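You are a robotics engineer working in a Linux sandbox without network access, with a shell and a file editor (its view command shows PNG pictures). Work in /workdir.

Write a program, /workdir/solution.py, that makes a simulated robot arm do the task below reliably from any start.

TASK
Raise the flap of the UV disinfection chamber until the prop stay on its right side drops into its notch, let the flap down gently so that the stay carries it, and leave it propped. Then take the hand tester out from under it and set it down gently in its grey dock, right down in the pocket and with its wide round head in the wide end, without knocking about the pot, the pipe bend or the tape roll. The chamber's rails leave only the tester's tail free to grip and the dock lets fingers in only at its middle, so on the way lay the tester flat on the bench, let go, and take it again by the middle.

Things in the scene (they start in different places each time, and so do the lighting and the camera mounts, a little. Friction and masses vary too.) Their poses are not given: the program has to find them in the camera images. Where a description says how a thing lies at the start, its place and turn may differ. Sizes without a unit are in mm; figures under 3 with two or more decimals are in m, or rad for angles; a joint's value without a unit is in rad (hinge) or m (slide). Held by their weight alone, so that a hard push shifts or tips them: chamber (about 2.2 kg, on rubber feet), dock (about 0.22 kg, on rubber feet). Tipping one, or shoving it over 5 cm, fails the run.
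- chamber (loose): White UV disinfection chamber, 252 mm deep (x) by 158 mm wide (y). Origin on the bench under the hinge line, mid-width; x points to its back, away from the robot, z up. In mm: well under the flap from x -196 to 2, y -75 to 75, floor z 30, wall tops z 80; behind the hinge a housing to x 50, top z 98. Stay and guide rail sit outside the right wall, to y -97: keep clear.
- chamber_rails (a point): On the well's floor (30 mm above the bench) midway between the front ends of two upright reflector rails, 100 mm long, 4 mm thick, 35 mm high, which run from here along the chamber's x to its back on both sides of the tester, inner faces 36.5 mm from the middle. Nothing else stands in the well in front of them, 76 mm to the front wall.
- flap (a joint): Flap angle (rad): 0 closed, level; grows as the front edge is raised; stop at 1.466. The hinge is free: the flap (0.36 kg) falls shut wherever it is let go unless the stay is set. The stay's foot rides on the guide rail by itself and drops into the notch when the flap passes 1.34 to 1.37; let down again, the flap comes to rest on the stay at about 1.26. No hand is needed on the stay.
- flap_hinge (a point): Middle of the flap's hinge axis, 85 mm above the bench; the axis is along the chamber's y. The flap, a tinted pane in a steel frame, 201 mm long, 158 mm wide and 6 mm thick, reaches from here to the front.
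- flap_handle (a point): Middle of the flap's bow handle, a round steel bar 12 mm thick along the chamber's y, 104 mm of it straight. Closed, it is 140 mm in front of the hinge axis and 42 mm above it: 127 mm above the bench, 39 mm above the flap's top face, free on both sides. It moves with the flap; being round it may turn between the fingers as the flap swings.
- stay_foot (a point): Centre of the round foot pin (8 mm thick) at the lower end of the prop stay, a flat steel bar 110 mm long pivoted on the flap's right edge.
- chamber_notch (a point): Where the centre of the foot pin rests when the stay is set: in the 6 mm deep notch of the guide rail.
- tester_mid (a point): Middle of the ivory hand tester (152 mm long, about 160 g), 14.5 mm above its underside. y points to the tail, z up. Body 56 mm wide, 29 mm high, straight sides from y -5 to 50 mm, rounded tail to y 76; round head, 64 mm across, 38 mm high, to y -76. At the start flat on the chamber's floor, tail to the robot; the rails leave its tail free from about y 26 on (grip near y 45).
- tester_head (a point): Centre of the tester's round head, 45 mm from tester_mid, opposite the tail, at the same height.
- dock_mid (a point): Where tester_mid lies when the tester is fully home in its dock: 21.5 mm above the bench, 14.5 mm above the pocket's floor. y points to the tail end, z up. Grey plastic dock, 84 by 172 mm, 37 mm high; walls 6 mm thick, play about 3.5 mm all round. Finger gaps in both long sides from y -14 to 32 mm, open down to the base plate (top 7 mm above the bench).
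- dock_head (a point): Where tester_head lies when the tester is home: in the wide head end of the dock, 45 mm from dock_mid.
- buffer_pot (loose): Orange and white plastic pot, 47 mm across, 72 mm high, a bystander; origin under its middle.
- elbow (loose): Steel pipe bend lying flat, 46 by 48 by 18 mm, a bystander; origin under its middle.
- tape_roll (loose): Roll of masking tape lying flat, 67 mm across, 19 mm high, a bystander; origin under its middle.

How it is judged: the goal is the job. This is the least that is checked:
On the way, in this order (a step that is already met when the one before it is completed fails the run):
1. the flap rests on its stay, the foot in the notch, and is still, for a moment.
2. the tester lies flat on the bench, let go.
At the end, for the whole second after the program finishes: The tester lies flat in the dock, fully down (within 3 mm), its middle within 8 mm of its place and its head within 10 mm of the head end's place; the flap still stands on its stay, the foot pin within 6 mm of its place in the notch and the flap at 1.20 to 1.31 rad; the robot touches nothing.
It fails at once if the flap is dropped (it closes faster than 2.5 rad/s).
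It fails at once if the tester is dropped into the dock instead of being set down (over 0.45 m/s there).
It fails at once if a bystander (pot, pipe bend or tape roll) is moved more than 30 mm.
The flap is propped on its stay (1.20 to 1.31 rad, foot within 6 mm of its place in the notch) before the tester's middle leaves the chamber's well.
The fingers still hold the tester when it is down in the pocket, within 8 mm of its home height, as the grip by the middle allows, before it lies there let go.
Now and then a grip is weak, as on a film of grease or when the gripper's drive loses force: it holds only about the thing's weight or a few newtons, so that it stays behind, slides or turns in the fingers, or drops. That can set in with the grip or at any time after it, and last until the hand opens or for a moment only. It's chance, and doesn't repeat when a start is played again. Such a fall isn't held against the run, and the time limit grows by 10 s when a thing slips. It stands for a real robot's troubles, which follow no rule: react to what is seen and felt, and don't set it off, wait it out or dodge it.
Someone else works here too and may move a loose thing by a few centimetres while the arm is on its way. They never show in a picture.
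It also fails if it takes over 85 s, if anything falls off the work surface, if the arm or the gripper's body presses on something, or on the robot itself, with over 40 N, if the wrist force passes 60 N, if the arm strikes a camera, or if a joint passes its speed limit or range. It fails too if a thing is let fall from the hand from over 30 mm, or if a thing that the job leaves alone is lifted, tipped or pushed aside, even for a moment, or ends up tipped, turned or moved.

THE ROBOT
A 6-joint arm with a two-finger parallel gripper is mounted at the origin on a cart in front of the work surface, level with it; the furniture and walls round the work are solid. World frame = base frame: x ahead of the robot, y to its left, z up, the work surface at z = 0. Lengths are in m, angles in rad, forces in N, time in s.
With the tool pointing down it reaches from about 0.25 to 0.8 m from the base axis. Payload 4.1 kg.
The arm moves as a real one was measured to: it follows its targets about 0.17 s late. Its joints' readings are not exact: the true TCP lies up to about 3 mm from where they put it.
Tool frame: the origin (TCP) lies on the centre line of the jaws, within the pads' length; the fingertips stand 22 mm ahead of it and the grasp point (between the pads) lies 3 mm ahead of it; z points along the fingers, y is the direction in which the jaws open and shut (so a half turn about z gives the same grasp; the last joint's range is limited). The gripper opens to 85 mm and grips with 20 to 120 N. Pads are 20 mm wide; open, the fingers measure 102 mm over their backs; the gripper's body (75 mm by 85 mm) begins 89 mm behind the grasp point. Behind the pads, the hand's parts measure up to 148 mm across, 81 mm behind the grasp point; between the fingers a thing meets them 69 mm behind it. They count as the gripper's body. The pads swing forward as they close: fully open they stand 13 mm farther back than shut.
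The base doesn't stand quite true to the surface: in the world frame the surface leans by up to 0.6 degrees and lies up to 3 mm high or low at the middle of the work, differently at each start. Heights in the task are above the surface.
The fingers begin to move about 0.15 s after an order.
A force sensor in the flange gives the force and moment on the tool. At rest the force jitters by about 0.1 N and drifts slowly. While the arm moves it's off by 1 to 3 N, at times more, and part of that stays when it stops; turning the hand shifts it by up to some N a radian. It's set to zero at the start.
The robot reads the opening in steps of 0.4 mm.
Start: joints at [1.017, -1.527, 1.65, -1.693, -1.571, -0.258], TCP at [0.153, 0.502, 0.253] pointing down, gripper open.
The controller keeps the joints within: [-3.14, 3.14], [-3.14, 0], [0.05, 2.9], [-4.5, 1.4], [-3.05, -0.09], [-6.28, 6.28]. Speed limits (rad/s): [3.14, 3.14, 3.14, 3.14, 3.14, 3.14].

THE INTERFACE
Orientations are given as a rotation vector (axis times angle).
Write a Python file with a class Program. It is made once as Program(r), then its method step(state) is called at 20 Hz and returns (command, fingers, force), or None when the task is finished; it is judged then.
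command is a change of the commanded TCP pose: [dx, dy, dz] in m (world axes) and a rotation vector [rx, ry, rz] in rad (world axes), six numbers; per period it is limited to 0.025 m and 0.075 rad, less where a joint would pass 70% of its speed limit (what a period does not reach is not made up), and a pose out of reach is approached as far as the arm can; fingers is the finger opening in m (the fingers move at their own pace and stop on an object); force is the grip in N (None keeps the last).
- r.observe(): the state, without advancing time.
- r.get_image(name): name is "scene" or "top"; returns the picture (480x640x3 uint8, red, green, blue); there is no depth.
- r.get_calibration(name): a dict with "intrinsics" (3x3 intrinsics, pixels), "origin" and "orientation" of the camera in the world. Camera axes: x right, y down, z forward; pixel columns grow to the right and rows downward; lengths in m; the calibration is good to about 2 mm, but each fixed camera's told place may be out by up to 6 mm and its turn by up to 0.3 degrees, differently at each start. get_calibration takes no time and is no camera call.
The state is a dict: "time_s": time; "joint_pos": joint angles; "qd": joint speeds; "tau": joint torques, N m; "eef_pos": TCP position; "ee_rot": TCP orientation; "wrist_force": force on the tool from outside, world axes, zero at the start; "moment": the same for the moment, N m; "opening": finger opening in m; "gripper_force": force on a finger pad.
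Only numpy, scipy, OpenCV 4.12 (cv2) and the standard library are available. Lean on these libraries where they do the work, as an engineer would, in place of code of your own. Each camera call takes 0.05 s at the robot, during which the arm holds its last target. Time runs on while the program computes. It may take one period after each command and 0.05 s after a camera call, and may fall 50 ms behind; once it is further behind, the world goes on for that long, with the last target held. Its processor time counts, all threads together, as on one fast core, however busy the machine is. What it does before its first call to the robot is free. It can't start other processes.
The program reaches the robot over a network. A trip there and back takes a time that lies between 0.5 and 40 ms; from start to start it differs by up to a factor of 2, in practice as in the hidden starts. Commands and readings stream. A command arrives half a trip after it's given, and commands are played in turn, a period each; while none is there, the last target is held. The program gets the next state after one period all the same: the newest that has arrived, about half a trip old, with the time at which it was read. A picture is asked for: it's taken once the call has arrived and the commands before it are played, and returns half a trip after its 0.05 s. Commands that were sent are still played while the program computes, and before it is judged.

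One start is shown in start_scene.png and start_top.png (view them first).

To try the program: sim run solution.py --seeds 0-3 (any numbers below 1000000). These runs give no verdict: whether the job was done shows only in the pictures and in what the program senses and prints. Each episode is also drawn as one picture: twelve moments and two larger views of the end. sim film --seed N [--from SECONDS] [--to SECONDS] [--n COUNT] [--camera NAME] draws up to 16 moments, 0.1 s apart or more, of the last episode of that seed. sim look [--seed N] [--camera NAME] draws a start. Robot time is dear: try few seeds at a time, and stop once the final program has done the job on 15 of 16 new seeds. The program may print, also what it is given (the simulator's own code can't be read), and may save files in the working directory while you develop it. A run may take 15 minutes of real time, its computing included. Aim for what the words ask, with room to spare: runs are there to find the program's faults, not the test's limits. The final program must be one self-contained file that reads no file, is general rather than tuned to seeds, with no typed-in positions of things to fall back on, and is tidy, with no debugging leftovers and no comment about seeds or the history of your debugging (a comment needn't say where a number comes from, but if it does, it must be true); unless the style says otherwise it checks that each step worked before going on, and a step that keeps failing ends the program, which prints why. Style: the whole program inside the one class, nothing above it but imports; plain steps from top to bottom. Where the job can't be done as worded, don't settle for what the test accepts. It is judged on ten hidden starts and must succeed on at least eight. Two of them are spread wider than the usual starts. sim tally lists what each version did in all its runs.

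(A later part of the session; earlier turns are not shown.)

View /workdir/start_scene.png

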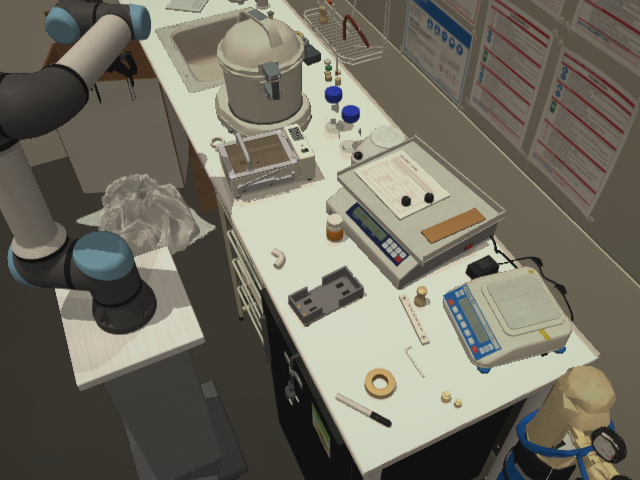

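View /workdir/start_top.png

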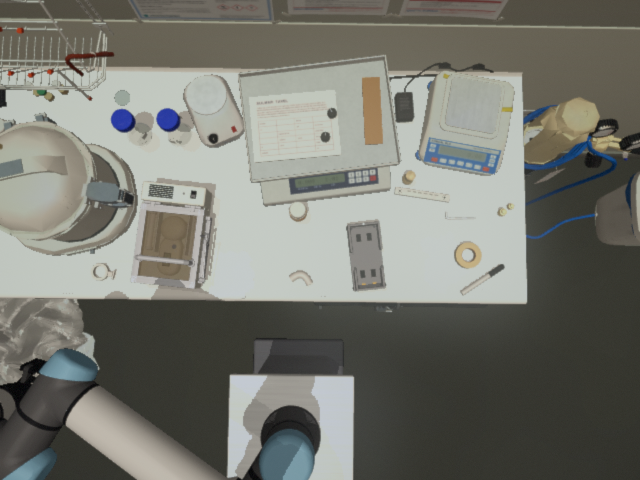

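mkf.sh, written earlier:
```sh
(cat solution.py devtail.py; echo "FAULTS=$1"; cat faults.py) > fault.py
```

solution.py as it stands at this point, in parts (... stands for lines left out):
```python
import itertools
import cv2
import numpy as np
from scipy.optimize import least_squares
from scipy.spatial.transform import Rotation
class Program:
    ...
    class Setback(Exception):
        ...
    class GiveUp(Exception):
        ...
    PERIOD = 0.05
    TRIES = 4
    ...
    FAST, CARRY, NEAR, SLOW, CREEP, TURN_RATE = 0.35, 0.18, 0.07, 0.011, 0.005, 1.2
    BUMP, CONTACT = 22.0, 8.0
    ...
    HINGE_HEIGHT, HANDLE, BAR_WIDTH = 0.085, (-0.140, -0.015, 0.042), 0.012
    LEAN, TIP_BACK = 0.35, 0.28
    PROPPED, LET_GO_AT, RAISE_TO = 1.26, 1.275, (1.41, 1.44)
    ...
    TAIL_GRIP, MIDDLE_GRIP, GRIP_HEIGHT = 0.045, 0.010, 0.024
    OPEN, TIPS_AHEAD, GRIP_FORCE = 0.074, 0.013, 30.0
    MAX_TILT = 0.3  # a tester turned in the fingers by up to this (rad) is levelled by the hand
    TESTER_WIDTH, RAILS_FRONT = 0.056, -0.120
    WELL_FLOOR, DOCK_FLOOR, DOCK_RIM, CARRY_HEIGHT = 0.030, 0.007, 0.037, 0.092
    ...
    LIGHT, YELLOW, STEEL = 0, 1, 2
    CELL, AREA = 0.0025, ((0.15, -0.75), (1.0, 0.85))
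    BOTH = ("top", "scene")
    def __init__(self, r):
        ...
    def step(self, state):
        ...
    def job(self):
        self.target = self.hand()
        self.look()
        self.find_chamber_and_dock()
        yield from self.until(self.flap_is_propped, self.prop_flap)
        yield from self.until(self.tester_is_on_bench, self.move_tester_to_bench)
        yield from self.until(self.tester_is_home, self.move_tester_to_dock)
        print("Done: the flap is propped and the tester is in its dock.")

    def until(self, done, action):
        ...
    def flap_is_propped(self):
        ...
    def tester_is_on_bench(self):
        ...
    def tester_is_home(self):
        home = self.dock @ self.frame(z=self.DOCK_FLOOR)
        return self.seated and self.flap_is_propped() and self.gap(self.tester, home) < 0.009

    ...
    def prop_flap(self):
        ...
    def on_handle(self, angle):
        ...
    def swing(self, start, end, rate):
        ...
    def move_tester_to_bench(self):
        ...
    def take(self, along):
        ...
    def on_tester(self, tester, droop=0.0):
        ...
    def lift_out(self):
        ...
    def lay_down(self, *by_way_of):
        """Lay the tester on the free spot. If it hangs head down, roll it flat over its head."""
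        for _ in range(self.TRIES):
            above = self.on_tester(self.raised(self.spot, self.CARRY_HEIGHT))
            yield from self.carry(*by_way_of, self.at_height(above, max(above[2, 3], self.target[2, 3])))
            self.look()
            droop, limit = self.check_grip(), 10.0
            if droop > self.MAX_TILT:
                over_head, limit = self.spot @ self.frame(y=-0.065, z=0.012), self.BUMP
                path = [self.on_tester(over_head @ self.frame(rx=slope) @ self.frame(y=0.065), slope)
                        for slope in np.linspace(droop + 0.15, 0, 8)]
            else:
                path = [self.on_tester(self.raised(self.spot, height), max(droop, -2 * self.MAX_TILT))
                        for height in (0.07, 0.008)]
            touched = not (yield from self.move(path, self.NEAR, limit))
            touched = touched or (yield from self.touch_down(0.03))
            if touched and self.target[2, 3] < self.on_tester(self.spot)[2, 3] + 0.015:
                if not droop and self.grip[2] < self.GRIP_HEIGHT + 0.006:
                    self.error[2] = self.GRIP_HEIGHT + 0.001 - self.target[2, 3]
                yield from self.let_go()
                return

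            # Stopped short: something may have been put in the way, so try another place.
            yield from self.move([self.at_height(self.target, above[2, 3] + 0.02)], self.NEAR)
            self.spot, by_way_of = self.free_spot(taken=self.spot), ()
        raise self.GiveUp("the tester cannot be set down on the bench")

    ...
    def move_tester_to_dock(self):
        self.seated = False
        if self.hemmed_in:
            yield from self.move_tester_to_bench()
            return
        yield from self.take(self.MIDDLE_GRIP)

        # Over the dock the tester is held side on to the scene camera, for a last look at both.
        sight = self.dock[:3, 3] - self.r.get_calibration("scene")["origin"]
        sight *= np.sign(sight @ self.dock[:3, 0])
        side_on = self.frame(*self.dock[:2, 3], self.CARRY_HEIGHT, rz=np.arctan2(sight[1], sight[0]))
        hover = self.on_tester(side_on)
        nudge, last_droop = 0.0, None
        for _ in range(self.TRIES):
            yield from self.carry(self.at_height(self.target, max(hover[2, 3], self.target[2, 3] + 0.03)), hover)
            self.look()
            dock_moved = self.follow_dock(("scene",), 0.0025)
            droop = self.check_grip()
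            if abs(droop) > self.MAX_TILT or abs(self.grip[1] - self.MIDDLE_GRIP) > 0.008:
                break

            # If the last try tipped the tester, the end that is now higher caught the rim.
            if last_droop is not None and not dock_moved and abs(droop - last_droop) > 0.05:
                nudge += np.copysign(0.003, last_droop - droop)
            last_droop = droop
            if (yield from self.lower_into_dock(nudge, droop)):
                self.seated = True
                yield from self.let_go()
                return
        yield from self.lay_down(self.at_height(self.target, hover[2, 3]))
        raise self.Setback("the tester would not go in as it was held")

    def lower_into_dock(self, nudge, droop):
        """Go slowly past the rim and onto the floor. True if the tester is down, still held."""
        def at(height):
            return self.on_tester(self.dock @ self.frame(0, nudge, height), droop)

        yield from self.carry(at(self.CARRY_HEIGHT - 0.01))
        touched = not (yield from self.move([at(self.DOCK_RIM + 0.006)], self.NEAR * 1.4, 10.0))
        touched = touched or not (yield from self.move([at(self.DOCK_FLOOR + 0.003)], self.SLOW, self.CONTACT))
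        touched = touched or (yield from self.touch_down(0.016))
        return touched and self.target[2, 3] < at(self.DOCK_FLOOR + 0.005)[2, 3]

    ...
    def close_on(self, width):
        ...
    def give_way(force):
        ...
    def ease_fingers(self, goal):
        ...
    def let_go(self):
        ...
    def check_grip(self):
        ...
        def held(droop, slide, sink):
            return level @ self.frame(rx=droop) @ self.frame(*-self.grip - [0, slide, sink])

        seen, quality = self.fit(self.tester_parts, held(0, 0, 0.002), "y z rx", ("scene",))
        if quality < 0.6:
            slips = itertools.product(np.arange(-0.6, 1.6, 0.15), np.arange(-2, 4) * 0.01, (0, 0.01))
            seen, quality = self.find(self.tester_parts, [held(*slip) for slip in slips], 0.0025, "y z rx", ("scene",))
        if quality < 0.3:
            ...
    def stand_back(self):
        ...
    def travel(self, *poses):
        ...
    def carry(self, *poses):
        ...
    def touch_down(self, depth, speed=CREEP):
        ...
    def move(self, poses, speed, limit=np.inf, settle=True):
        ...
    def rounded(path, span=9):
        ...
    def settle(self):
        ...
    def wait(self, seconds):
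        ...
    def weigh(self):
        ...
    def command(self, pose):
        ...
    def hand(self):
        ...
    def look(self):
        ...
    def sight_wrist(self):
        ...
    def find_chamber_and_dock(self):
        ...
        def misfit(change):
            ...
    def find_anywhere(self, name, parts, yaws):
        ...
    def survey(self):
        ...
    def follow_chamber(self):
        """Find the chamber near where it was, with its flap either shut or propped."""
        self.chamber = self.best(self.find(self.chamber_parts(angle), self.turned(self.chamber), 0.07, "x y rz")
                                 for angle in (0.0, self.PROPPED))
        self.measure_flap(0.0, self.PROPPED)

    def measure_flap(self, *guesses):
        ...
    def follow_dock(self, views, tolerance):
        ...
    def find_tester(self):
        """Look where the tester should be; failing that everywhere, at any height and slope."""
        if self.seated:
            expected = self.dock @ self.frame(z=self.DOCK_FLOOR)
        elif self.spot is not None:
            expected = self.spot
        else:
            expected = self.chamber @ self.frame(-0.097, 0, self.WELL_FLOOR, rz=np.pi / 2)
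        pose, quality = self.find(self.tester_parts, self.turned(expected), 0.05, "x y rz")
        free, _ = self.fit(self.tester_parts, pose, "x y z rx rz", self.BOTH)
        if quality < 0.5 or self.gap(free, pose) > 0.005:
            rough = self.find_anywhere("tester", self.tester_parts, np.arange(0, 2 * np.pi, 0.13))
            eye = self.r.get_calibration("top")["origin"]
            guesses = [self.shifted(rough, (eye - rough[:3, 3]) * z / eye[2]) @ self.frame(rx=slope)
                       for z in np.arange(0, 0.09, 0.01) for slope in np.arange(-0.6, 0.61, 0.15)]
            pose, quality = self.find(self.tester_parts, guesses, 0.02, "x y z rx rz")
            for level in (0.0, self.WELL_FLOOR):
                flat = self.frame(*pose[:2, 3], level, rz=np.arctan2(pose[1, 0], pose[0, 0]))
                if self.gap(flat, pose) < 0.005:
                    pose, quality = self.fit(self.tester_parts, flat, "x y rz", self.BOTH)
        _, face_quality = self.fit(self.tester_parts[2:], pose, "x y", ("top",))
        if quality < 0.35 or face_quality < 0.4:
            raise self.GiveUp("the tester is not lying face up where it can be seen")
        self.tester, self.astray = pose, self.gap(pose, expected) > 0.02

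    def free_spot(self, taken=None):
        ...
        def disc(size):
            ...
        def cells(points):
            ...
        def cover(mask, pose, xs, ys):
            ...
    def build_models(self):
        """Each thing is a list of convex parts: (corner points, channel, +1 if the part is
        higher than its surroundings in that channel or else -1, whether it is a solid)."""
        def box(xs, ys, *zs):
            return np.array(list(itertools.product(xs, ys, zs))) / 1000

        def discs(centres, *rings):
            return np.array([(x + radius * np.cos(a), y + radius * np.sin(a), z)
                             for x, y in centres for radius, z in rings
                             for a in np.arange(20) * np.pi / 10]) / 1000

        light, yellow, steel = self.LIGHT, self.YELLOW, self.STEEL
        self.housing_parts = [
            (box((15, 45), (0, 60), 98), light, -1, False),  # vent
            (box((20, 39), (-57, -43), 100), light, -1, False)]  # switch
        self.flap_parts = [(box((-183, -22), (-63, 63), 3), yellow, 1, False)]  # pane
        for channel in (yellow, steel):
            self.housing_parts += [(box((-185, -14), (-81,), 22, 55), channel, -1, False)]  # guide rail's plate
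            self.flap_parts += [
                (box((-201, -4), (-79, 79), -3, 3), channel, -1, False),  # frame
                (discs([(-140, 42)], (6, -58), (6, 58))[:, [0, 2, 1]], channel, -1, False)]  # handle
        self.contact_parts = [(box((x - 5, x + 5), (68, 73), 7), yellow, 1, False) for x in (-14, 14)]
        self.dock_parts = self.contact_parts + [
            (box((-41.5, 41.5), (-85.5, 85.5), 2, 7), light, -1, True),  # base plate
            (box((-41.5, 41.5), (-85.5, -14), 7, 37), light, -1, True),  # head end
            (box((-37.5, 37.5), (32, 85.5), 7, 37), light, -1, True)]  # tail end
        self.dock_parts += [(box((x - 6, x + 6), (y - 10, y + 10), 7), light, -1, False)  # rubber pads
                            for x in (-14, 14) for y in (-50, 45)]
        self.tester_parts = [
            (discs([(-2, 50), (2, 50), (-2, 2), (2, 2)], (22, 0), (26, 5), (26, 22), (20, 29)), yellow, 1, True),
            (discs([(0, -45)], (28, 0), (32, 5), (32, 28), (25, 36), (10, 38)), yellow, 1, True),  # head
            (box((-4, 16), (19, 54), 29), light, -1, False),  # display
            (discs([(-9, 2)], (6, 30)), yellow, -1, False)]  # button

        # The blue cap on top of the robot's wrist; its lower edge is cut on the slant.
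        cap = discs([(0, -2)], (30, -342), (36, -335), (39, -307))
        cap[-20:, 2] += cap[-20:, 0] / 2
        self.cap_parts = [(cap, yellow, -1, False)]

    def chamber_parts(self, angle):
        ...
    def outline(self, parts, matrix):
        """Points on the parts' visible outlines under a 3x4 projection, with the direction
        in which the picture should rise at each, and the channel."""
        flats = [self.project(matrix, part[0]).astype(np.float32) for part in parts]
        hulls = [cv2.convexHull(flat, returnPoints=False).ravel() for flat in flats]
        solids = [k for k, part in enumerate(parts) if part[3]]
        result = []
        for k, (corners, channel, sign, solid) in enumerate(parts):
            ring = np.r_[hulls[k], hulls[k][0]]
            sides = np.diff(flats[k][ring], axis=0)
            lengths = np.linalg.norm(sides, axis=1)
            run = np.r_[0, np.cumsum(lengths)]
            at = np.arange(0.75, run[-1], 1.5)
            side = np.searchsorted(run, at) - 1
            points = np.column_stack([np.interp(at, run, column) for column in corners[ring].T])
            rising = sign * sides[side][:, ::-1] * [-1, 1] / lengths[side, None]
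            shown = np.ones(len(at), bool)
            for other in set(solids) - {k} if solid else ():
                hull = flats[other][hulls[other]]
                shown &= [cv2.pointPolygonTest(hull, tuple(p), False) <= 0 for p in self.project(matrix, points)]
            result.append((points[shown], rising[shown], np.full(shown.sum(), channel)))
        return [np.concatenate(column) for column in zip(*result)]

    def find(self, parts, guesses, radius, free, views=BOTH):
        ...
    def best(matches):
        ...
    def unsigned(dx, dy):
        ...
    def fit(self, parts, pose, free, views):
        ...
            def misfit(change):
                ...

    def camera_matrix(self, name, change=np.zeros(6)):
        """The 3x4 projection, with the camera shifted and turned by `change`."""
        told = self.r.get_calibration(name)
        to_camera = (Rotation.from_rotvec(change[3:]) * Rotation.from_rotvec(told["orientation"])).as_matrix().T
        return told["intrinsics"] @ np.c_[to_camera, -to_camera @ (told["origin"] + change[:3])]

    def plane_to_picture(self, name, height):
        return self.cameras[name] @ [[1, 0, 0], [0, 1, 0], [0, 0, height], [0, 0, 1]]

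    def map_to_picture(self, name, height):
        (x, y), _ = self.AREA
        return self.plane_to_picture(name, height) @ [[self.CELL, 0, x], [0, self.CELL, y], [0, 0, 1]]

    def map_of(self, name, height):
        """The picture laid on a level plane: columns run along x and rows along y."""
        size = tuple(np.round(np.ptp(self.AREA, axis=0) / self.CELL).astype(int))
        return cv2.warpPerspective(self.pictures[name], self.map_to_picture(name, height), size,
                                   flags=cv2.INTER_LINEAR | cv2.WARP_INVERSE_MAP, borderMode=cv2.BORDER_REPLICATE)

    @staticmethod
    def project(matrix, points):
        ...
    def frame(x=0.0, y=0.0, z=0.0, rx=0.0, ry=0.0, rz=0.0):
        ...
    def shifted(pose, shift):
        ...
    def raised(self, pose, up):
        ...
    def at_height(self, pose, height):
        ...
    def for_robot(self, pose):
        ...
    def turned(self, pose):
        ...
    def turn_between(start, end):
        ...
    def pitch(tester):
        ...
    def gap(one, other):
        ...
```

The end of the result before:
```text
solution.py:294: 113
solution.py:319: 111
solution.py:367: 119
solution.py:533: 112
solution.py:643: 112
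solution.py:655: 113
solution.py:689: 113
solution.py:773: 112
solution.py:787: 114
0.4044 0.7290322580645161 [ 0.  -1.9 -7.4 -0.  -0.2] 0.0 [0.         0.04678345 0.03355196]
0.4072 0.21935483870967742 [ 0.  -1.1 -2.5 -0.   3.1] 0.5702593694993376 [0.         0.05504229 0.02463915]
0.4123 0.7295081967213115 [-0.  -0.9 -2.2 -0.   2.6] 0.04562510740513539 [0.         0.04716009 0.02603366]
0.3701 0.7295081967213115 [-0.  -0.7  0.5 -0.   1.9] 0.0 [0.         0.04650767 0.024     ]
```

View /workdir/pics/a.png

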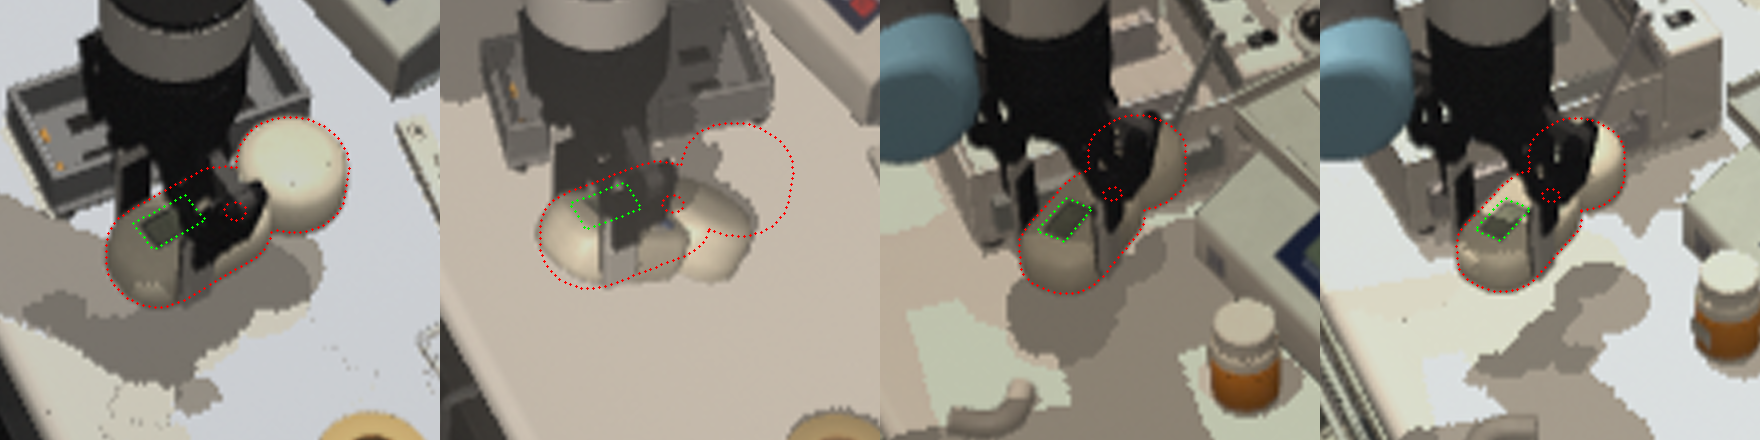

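```bash
cd /workdir && python3 - <<'EOF'
s=open('solution.py').read()
def rep(a,b):
    global s
    assert s.count(a)==1,a
    s=s.replace(a,b)
rep("if not droop and self.grip[2]","if abs(droop) < 0.1 and self.grip[2]")
rep("at(self.DOCK_FLOOR + 0.005)[2, 3]","at(self.DOCK_FLOOR + 0.007)[2, 3]")
rep('''            yield from self.carry(self.at_height(self.target, max(hover[2, 3], self.target[2, 3] + 0.03)), hover)
''','''            lifted = self.at_height(self.target, max(hover[2, 3], self.target[2, 3] + 0.03))
            yield from self.carry(lifted, hover)
''')
rep('''        touched = not (yield from self.move([at(self.DOCK_RIM + 0.006)], self.NEAR * 1.4, 10.0))
        touched = touched or not (yield from self.move([at(self.DOCK_FLOOR + 0.003)], self.SLOW, self.CONTACT))
''','''        over_rim, over_floor = at(self.DOCK_RIM + 0.006), at(self.DOCK_FLOOR + 0.003)
        touched = not (yield from self.move([over_rim], self.NEAR * 1.4, 10.0))
        touched = touched or not (yield from self.move([over_floor], self.SLOW, self.CONTACT))
''')
rep('''            seen, quality = self.find(self.tester_parts, [held(*slip) for slip in slips], 0.0025, "y z rx", ("scene",))
''','''            guesses = [held(*slip) for slip in slips]
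            seen, quality = self.find(self.tester_parts, guesses, 0.0025, "y z rx", ("scene",))
''')
rep('''        self.chamber = self.best(self.find(self.chamber_parts(angle), self.turned(self.chamber), 0.07, "x y rz")
''','''        guesses = self.turned(self.chamber)
        self.chamber = self.best(self.find(self.chamber_parts(angle), guesses, 0.07, "x y rz")
''')
rep('''        self.flap_parts = [(box((-183, -22), (-63, 63), 3), yellow, 1, False)]  # pane
        for channel in (yellow, steel):
            self.housing_parts += [(box((-185, -14), (-81,), 22, 55), channel, -1, False)]  # guide rail's plate
''','''        self.flap_parts = [(box((-183, -22), (-63, 63), 3), yellow, 1, False)]  # pane
        for channel in (yellow, steel):
            self.housing_parts += [(box((-185, -14), (-81,), 22, 55), channel, -1, False)]  # guide rail
''')
rep('''        self.tester_parts = [
            (discs([(-2, 50), (2, 50), (-2, 2), (2, 2)], (22, 0), (26, 5), (26, 22), (20, 29)), yellow, 1, True),
''','''        body = discs([(-2, 50), (2, 50), (-2, 2), (2, 2)], (22, 0), (26, 5), (26, 22), (20, 29))
        self.tester_parts = [
            (body, yellow, 1, True),
''')
rep('''            shown = np.ones(len(at), bool)
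''','''            pixels, shown = self.project(matrix, points), np.ones(len(at), bool)
''')
rep("<= 0 for p in self.project(matrix, points)]","<= 0 for p in pixels]")
rep('''        to_camera = (Rotation.from_rotvec(change[3:]) * Rotation.from_rotvec(told["orientation"])).as_matrix().T
''','''        turn = Rotation.from_rotvec(change[3:]) * Rotation.from_rotvec(told["orientation"])
        to_camera = turn.as_matrix().T
''')
rep('''        return cv2.warpPerspective(self.pictures[name], self.map_to_picture(name, height), size,
                                   flags=cv2.INTER_LINEAR | cv2.WARP_INVERSE_MAP, borderMode=cv2.BORDER_REPLICATE)
''','''        return cv2.warpPerspective(self.pictures[name], self.map_to_picture(name, height), size,
                                   flags=cv2.INTER_LINEAR | cv2.WARP_INVERSE_MAP,
                                   borderMode=cv2.BORDER_REPLICATE)
''')
rep('''    def plane_to_picture(self, name, height):
        return self.cameras[name] @ [[1, 0, 0], [0, 1, 0], [0, 0, height], [0, 0, 1]]

''','')
rep('''        return self.plane_to_picture(name, height) @ [[self.CELL, 0, x], [0, self.CELL, y], [0, 0, 1]]
''','''        return self.cameras[name] @ [[self.CELL, 0, x], [0, self.CELL, y], [0, 0, height], [0, 0, 1]]
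''')
open('solution.py','w').write(s)
EOF
awk 'length>110{print FILENAME":"NR": "length}' solution.py; python3 -m pyflakes solution.py 2>&1 | head; grep -n plane_to solution.py
sh mkf.sh "{'0.3953':('blocked',)}" && sim run fault.py --seeds 136 2>&1 | tail -40
```

```text
seed 136: ran (66.17 s, 3.99 s of it while the program computed)
  peaks (forces smoothed over 0.04 s; joint_speed as a share of its limit): {'wrist_N': 45.62, 'joint_speed': 0.44}; upsets: ['dock was moved 29 mm at 30.5 s']
  printed:
    key 0.3953
    FAULT ('blocked',)
    14.1 eased flap 1.261
    17.4 survey ch [616.1, 257.5, 0.0, -5.3] flap 1.262 dock [466.8, -101.5, 0.0, 66.4] T [520.0, 266.7, 30.0, 84.9, 0.0] err [ 2.4  5.3 -0.2]
    32.3 GRIP 0.06 [45.1 24. ]
    37.4 wide held [459.8, -248.0, 113.4, 90.0, 1.9] 0.61
    37.4 GRIP 0.0 [44. 24.]
    46.7 DOCK [466.8, -101.5, 0.0, 66.4, 0.0] [474.0, -129.8, 0.0, 66.4, 0.0]
    46.7 survey ch [616.2, 257.4, 0.0, -5.4] flap 1.263 dock [474.0, -129.8, 0.0, 66.4] T [460.4, -249.2, 0.0, 91.5, 0.0] err [2.3 5.1 2.2]
    46.7 vs spot [1.8, 1.3, 0.0, 1.5, 0.0]
    54.7 GRIP 0.0 [ 9.6 24.2]
    60.7 lowered True nudge 0.0 z 1.4
    64.3 survey ch [616.1, 257.4, 0.0, -5.3] flap 1.263 dock [472.9, -129.7, 0.0, 66.6] T [474.8, -127.7, 7.0, 66.5, 0.0] err [2.2 5.4 2.2]
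    64.3 in dock [2.6, -1.0, 7.0, -0.1, 0.0] top only vs earlier dock [1.9, 0.3, 7.0, -0.2, 0.0]
    Done: the flap is propped and the tester is in its dock.
seed 136 drawn, picture: /workdir/pics/film_89_136.png
1 run
```

```bash
cd /workdir && python3 - <<'EOF'
s=open('solution.py').read()
def rep(a,b):
    global s
    assert s.count(a)==1,a
    s=s.replace(a,b)
rep('''        print("Done: the flap is propped and the tester is in its dock.")
''','''        print(f"Done: the flap stands at {self.flap_angle:.2f} rad and the tester lies in its dock, "
              f"{self.gap(self.tester, self.home()) * 1000:.1f} mm from its place.")
''')
rep('''        home = self.dock @ self.frame(z=self.DOCK_FLOOR)
        return self.seated and self.flap_is_propped() and self.gap(self.tester, home) < 0.009
''','''        return self.seated and self.flap_is_propped() and self.gap(self.tester, self.home()) < 0.009

    def home(self):
        return self.dock @ self.frame(z=self.DOCK_FLOOR)
''')
rep("expected = self.dock @ self.frame(z=self.DOCK_FLOOR)","expected = self.home()")
open('solution.py','w').write(s)
EOF
sim run solution.py --seeds 200-203 2>&1 | tail -40
```

```text
seed 200: ran (58.31 s, 3.52 s of it while the program computed)
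  peaks (forces smoothed over 0.04 s; joint_speed as a share of its limit): {'wrist_N': 18.25, 'joint_speed': 0.44}
  printed:
    Done: the flap stands at 1.25 rad and the tester lies in its dock, 1.4 mm from its place.
seed 201: ran (59.43 s, 3.73 s of it while the program computed)
  peaks (forces smoothed over 0.04 s; joint_speed as a share of its limit): {'wrist_N': 18.1, 'joint_speed': 0.43}
  printed:
    Done: the flap stands at 1.26 rad and the tester lies in its dock, 1.2 mm from its place.
seed 202: ran (58.55 s, 3.59 s of it while the program computed)
  peaks (forces smoothed over 0.04 s; joint_speed as a share of its limit): {'wrist_N': 20.67, 'joint_speed': 0.42}
  printed:
    Done: the flap stands at 1.26 rad and the tester lies in its dock, 1.3 mm from its place.
seed 203: ran (57.88 s, 3.63 s of it while the program computed)
  peaks (forces smoothed over 0.04 s; joint_speed as a share of its limit): {'wrist_N': 20.53, 'joint_speed': 0.44}; upsets: ['dock was moved 23 mm at 44.9 s']
  printed:
    Done: the flap stands at 1.26 rad and the tester lies in its dock, 2.7 mm from its place.
seed 200 drawn, picture: /workdir/pics/film_93_200.png
seed 201 drawn, picture: /workdir/pics/film_93_201.png
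seed 202 drawn, picture: /workdir/pics/film_93_202.png
seed 203 drawn, picture: /workdir/pics/film_93_203.png
4 run
```

```bash
cd /workdir && sim run solution.py --seeds 204-207 2>&1 | tail -40
```

View /workdir/pics/film_93_203.png

```text
seed 204: ran (58.33 s, 3.69 s of it while the program computed)
  peaks (forces smoothed over 0.04 s; joint_speed as a share of its limit): {'wrist_N': 27.39, 'joint_speed': 0.43}
  printed:
    Done: the flap stands at 1.26 rad and the tester lies in its dock, 1.7 mm from its place.
seed 205: ran (61.43 s, 3.42 s of it while the program computed)
  peaks (forces smoothed over 0.04 s; joint_speed as a share of its limit): {'wrist_N': 20.79, 'joint_speed': 0.43}; upsets: ['dock was moved 21 mm at 30.0 s']
  printed:
    Done: the flap stands at 1.26 rad and the tester lies in its dock, 2.0 mm from its place.
seed 206: ran (59.7 s, 3.4 s of it while the program computed)
  peaks (forces smoothed over 0.04 s; joint_speed as a share of its limit): {'wrist_N': 18.74, 'joint_speed': 0.48}; upsets: ['dock was moved 22 mm at 45.3 s']
  printed:
    Done: the flap stands at 1.26 rad and the tester lies in its dock, 1.6 mm from its place.
seed 207: ran (57.85 s, 3.53 s of it while the program computed)
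  peaks (forces smoothed over 0.04 s; joint_speed as a share of its limit): {'wrist_N': 19.68, 'joint_speed': 0.44}; upsets: ['dock was moved 16 mm at 29.3 s']
  printed:
    Done: the flap stands at 1.27 rad and the tester lies in its dock, 3.6 mm from its place.
seed 204 drawn, picture: /workdir/pics/film_97_204.png
seed 205 drawn, picture: /workdir/pics/film_97_205.png
seed 206 drawn, picture: /workdir/pics/film_97_206.png
seed 207 drawn, picture: /workdir/pics/film_97_207.png
4 run
```

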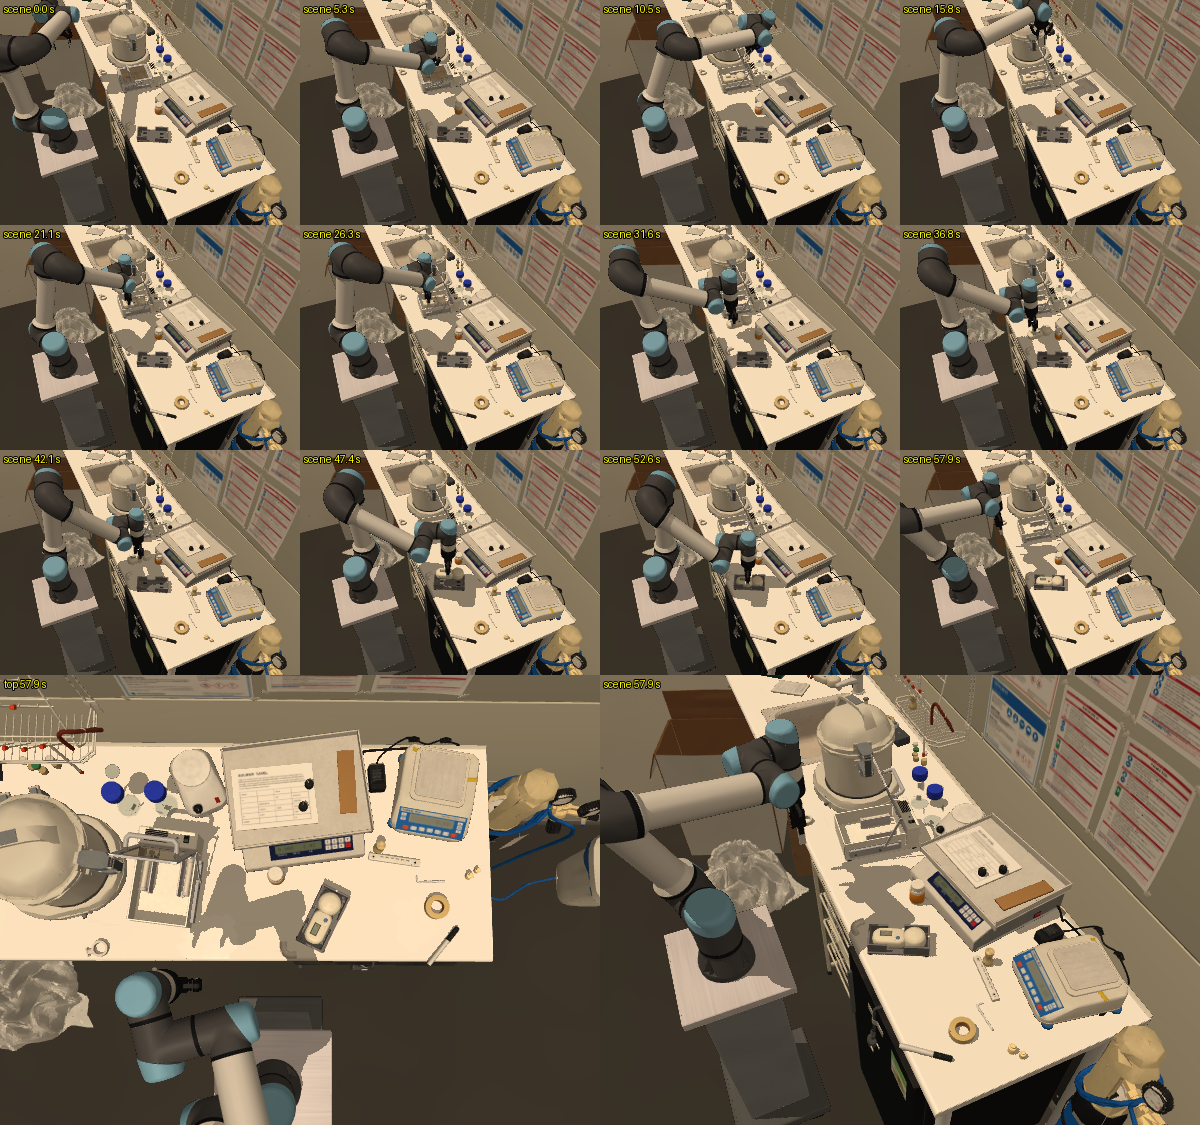

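```bash
cd /workdir && sim run solution.py --seeds 208-211 2>&1 | tail -40
```

```text
seed 208: ran (60.38 s, 3.57 s of it while the program computed)
  peaks (forces smoothed over 0.04 s; joint_speed as a share of its limit): {'wrist_N': 18.29, 'joint_speed': 0.42}
  printed:
    Done: the flap stands at 1.27 rad and the tester lies in its dock, 2.4 mm from its place.
seed 209: ran (62.88 s, 6.33 s of it while the program computed)
  peaks (forces smoothed over 0.04 s; joint_speed as a share of its limit): {'wrist_N': 19.64, 'joint_speed': 0.43}
  printed:
    Done: the flap stands at 1.27 rad and the tester lies in its dock, 3.6 mm from its place.
seed 210: ran (59.7 s, 3.62 s of it while the program computed)
  peaks (forces smoothed over 0.04 s; joint_speed as a share of its limit): {'wrist_N': 19.16, 'joint_speed': 0.52}; upsets: ['dock was moved 23 mm at 45.6 s']
  printed:
    Done: the flap stands at 1.26 rad and the tester lies in its dock, 3.0 mm from its place.
seed 211: ran (58.03 s, 4.18 s of it while the program computed)
  peaks (forces smoothed over 0.04 s; joint_speed as a share of its limit): {'wrist_N': 19.29, 'joint_speed': 0.42}; upsets: ['dock was moved 22 mm at 31.7 s']
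  printed:
    Done: the flap stands at 1.27 rad and the tester lies in its dock, 0.6 mm from its place.
seed 208 drawn, picture: /workdir/pics/film_101_208.png
seed 209 drawn, picture: /workdir/pics/film_101_209.png
seed 210 drawn, picture: /workdir/pics/film_101_210.png
seed 211 drawn, picture: /workdir/pics/film_101_211.png
4 run
```

```bash
cd /workdir && sim run solution.py --seeds 212-215 2>&1 | tail -40
```

```text
seed 212: ran (57.37 s, 3.73 s of it while the program computed)
  peaks (forces smoothed over 0.04 s; joint_speed as a share of its limit): {'wrist_N': 23.41, 'joint_speed': 0.45}
  printed:
    Done: the flap stands at 1.25 rad and the tester lies in its dock, 2.9 mm from its place.
seed 213: ran (58.53 s, 3.53 s of it while the program computed)
  peaks (forces smoothed over 0.04 s; joint_speed as a share of its limit): {'wrist_N': 19.77, 'joint_speed': 0.44}
  printed:
    Done: the flap stands at 1.26 rad and the tester lies in its dock, 1.0 mm from its place.
seed 214: ran (60.31 s, 3.92 s of it while the program computed)
  peaks (forces smoothed over 0.04 s; joint_speed as a share of its limit): {'wrist_N': 19.6, 'joint_speed': 0.41}; upsets: ['dock was moved 24 mm at 30.1 s']
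  printed:
    Done: the flap stands at 1.26 rad and the tester lies in its dock, 3.1 mm from its place.
seed 215: ran (60.17 s, 3.67 s of it while the program computed)
  peaks (forces smoothed over 0.04 s; joint_speed as a share of its limit): {'wrist_N': 22.93, 'joint_speed': 0.42}; upsets: ['dock was moved 25 mm at 32.6 s']
  printed:
    Done: the flap stands at 1.28 rad and the tester lies in its dock, 0.9 mm from its place.
seed 212 drawn, picture: /workdir/pics/film_105_212.png
seed 213 drawn, picture: /workdir/pics/film_105_213.png
seed 214 drawn, picture: /workdir/pics/film_105_214.png
seed 215 drawn, picture: /workdir/pics/film_105_215.png
4 run
```

```bash
cd /workdir && python3 - <<'EOF'
import cv2,glob,numpy as np
T=[]
for s in range(200,216):
    im=cv2.imread(glob.glob('pics/film_*_%d.png'%s)[0])
    a=im[800:975,100:480]; b=im[770:990,810:1000]
    t=np.hstack([cv2.resize(a,(478,220)),b]); cv2.putText(t,str(s),(4,18),0,.6,(0,0,255),2); T.append(t)
T+=[np.zeros_like(T[0])]*2
cv2.imwrite('pics/a.png',np.vstack([np.hstack(T[i:i+3]) for i in range(0,18,3)]))
EOF
sim tally; ls -l solution.py; head -8 solution.py; grep -n -i 'seed\|debug\|open(\|pickle' solution.py
```

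View /workdir/pics/a.png

```text
versions 1-1: 16 runs
version 2, ex1.py: 1 runs, on seeds 0; peak wrist force 61 N, highest fall 0 mm, largest shift of a thing to be left alone 0 mm
version 3, ex1.py: 2 runs, on seeds 0,11; peak wrist force 41 N, highest fall 0 mm, largest shift of a thing to be left alone 0 mm
version 4, dev.py: 2 runs, on seeds 0,5; peak wrist force 27 N, highest fall 0 mm, largest shift of a thing to be left alone 0 mm
version 5, dev.py: 6 runs, on seeds 1-4,9,15; peak wrist force 26 N, highest fall 0 mm, largest shift of a thing to be left alone 0 mm
version 6, fault.py: 8 runs, on seeds 6-8,10-14; peak wrist force 62 N, highest fall 32 mm, largest shift of a thing to be left alone 4 mm
version 7, fault.py: 4 runs, on seeds 6-7,10,12; peak wrist force 30 N, highest fall 25 mm, largest shift of a thing to be left alone 0 mm
version 8, dev.py: 2 runs, on seeds 6,10; peak wrist force 21 N, highest fall 0 mm, largest shift of a thing to be left alone 0 mm
version 9, cap.py: 40 runs, on seeds 100-139; peak wrist force 0 N, highest fall 0 mm, largest shift of a thing to be left alone 0 mm
version 10, dev.py: 2 runs, on seeds 132,137; peak wrist force 24 N, highest fall 0 mm, largest shift of a thing to be left alone 0 mm
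version 11, fault.py: 5 runs, on seeds 117,120,134,136-137; peak wrist force 64 N, highest fall 2 mm, largest shift of a thing to be left alone 0 mm
version 12, fault.py: 1 runs, on seeds 136; peak wrist force 46 N, highest fall 0 mm, largest shift of a thing to be left alone 0 mm
version 13, solution.py as it stands: 16 runs, on seeds 200-215; peak wrist force 27 N, highest fall 0 mm, largest shift of a thing to be left alone 0 mm
-rw-r--r-- 1 agent agent 43379 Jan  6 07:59 solution.py
import itertools

import cv2
import numpy as np
from scipy.optimize import least_squares
from scipy.spatial.transform import Rotation
```

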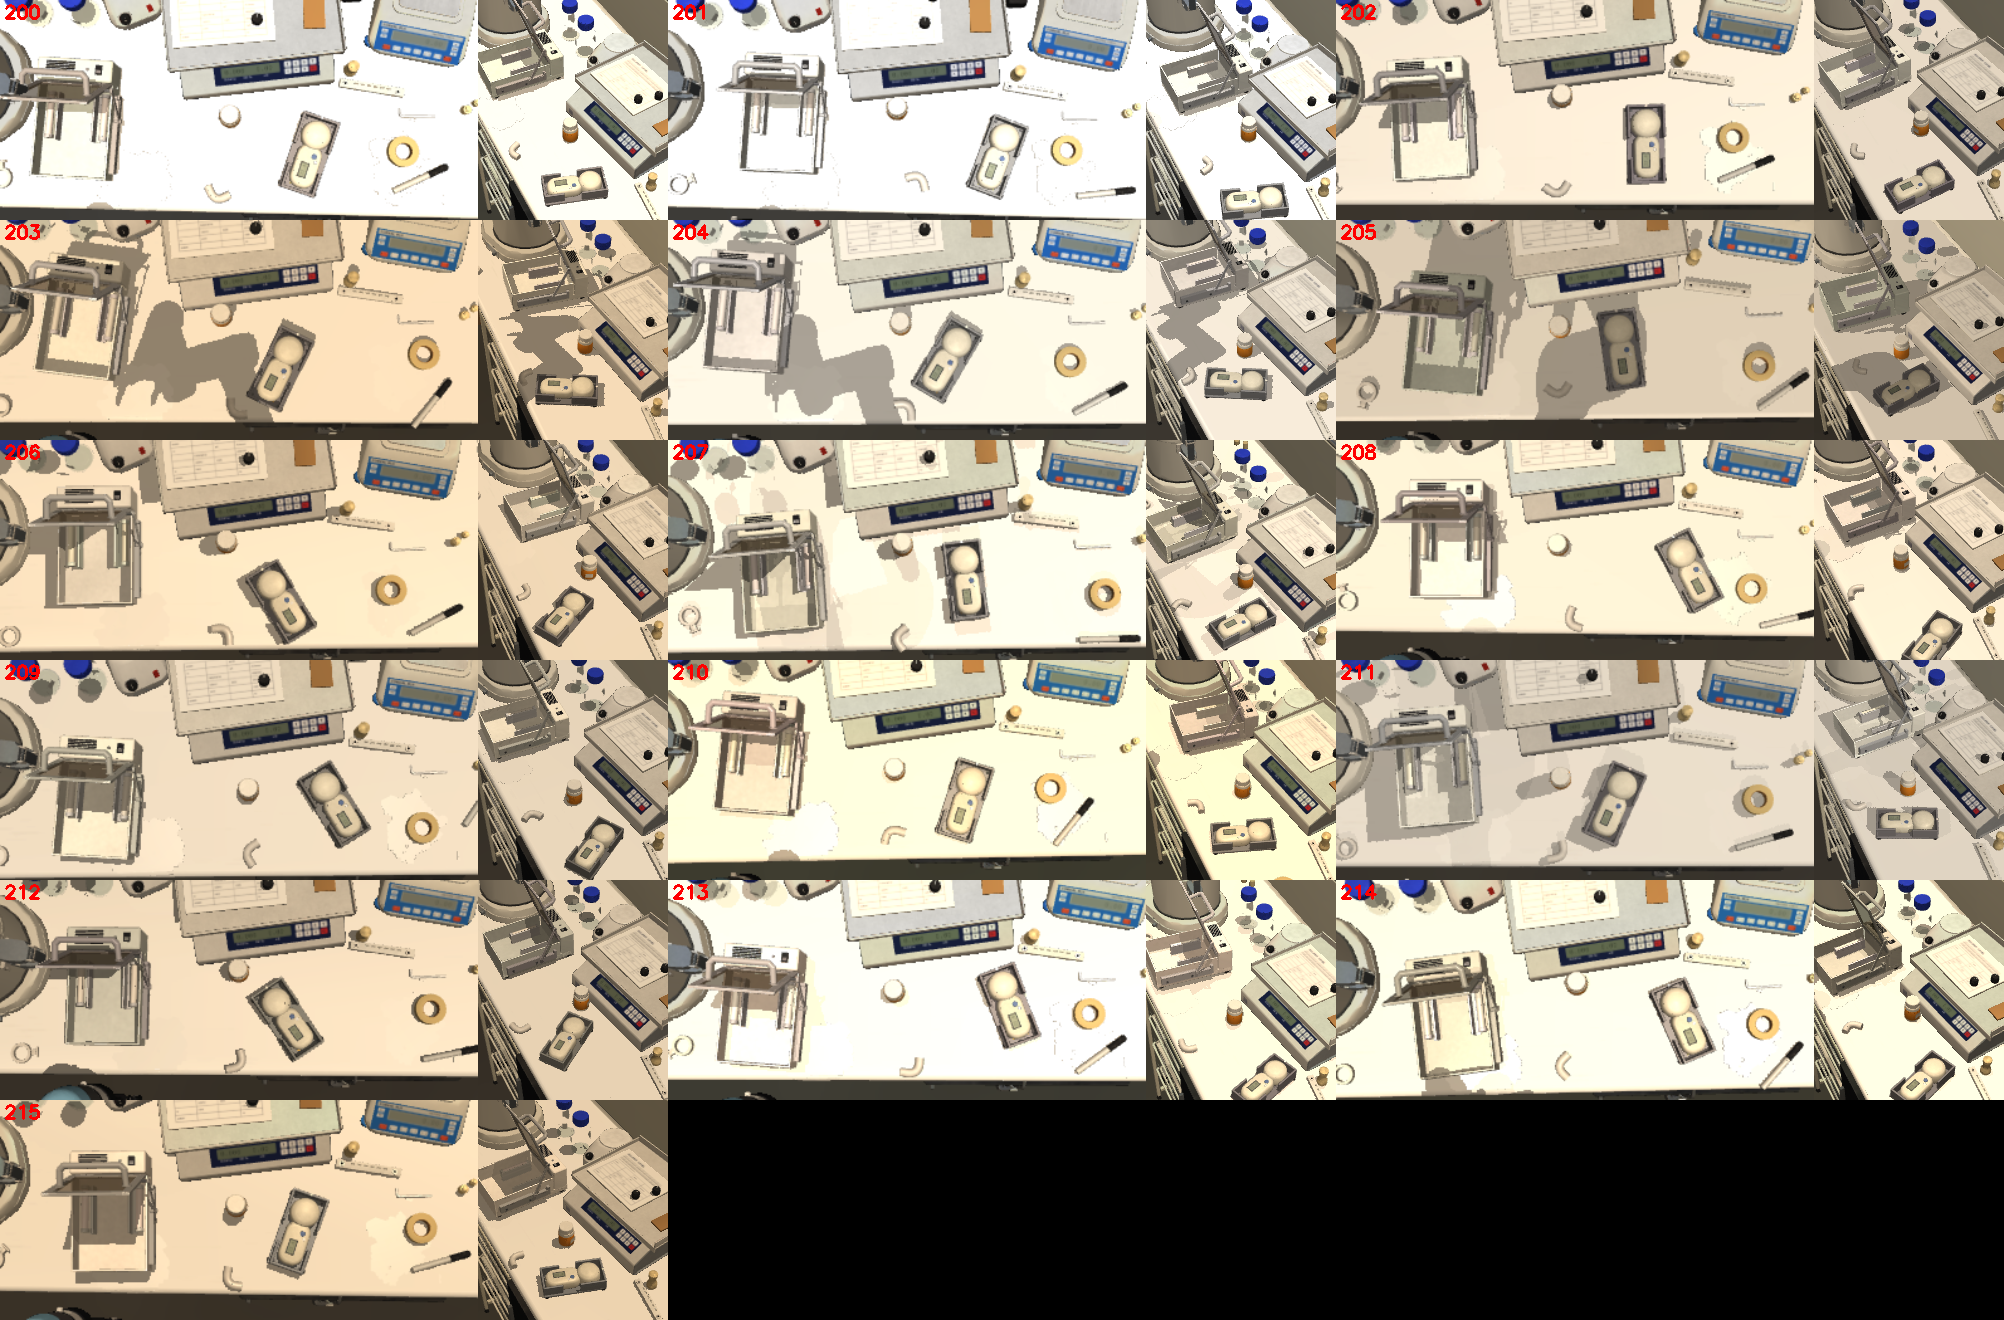

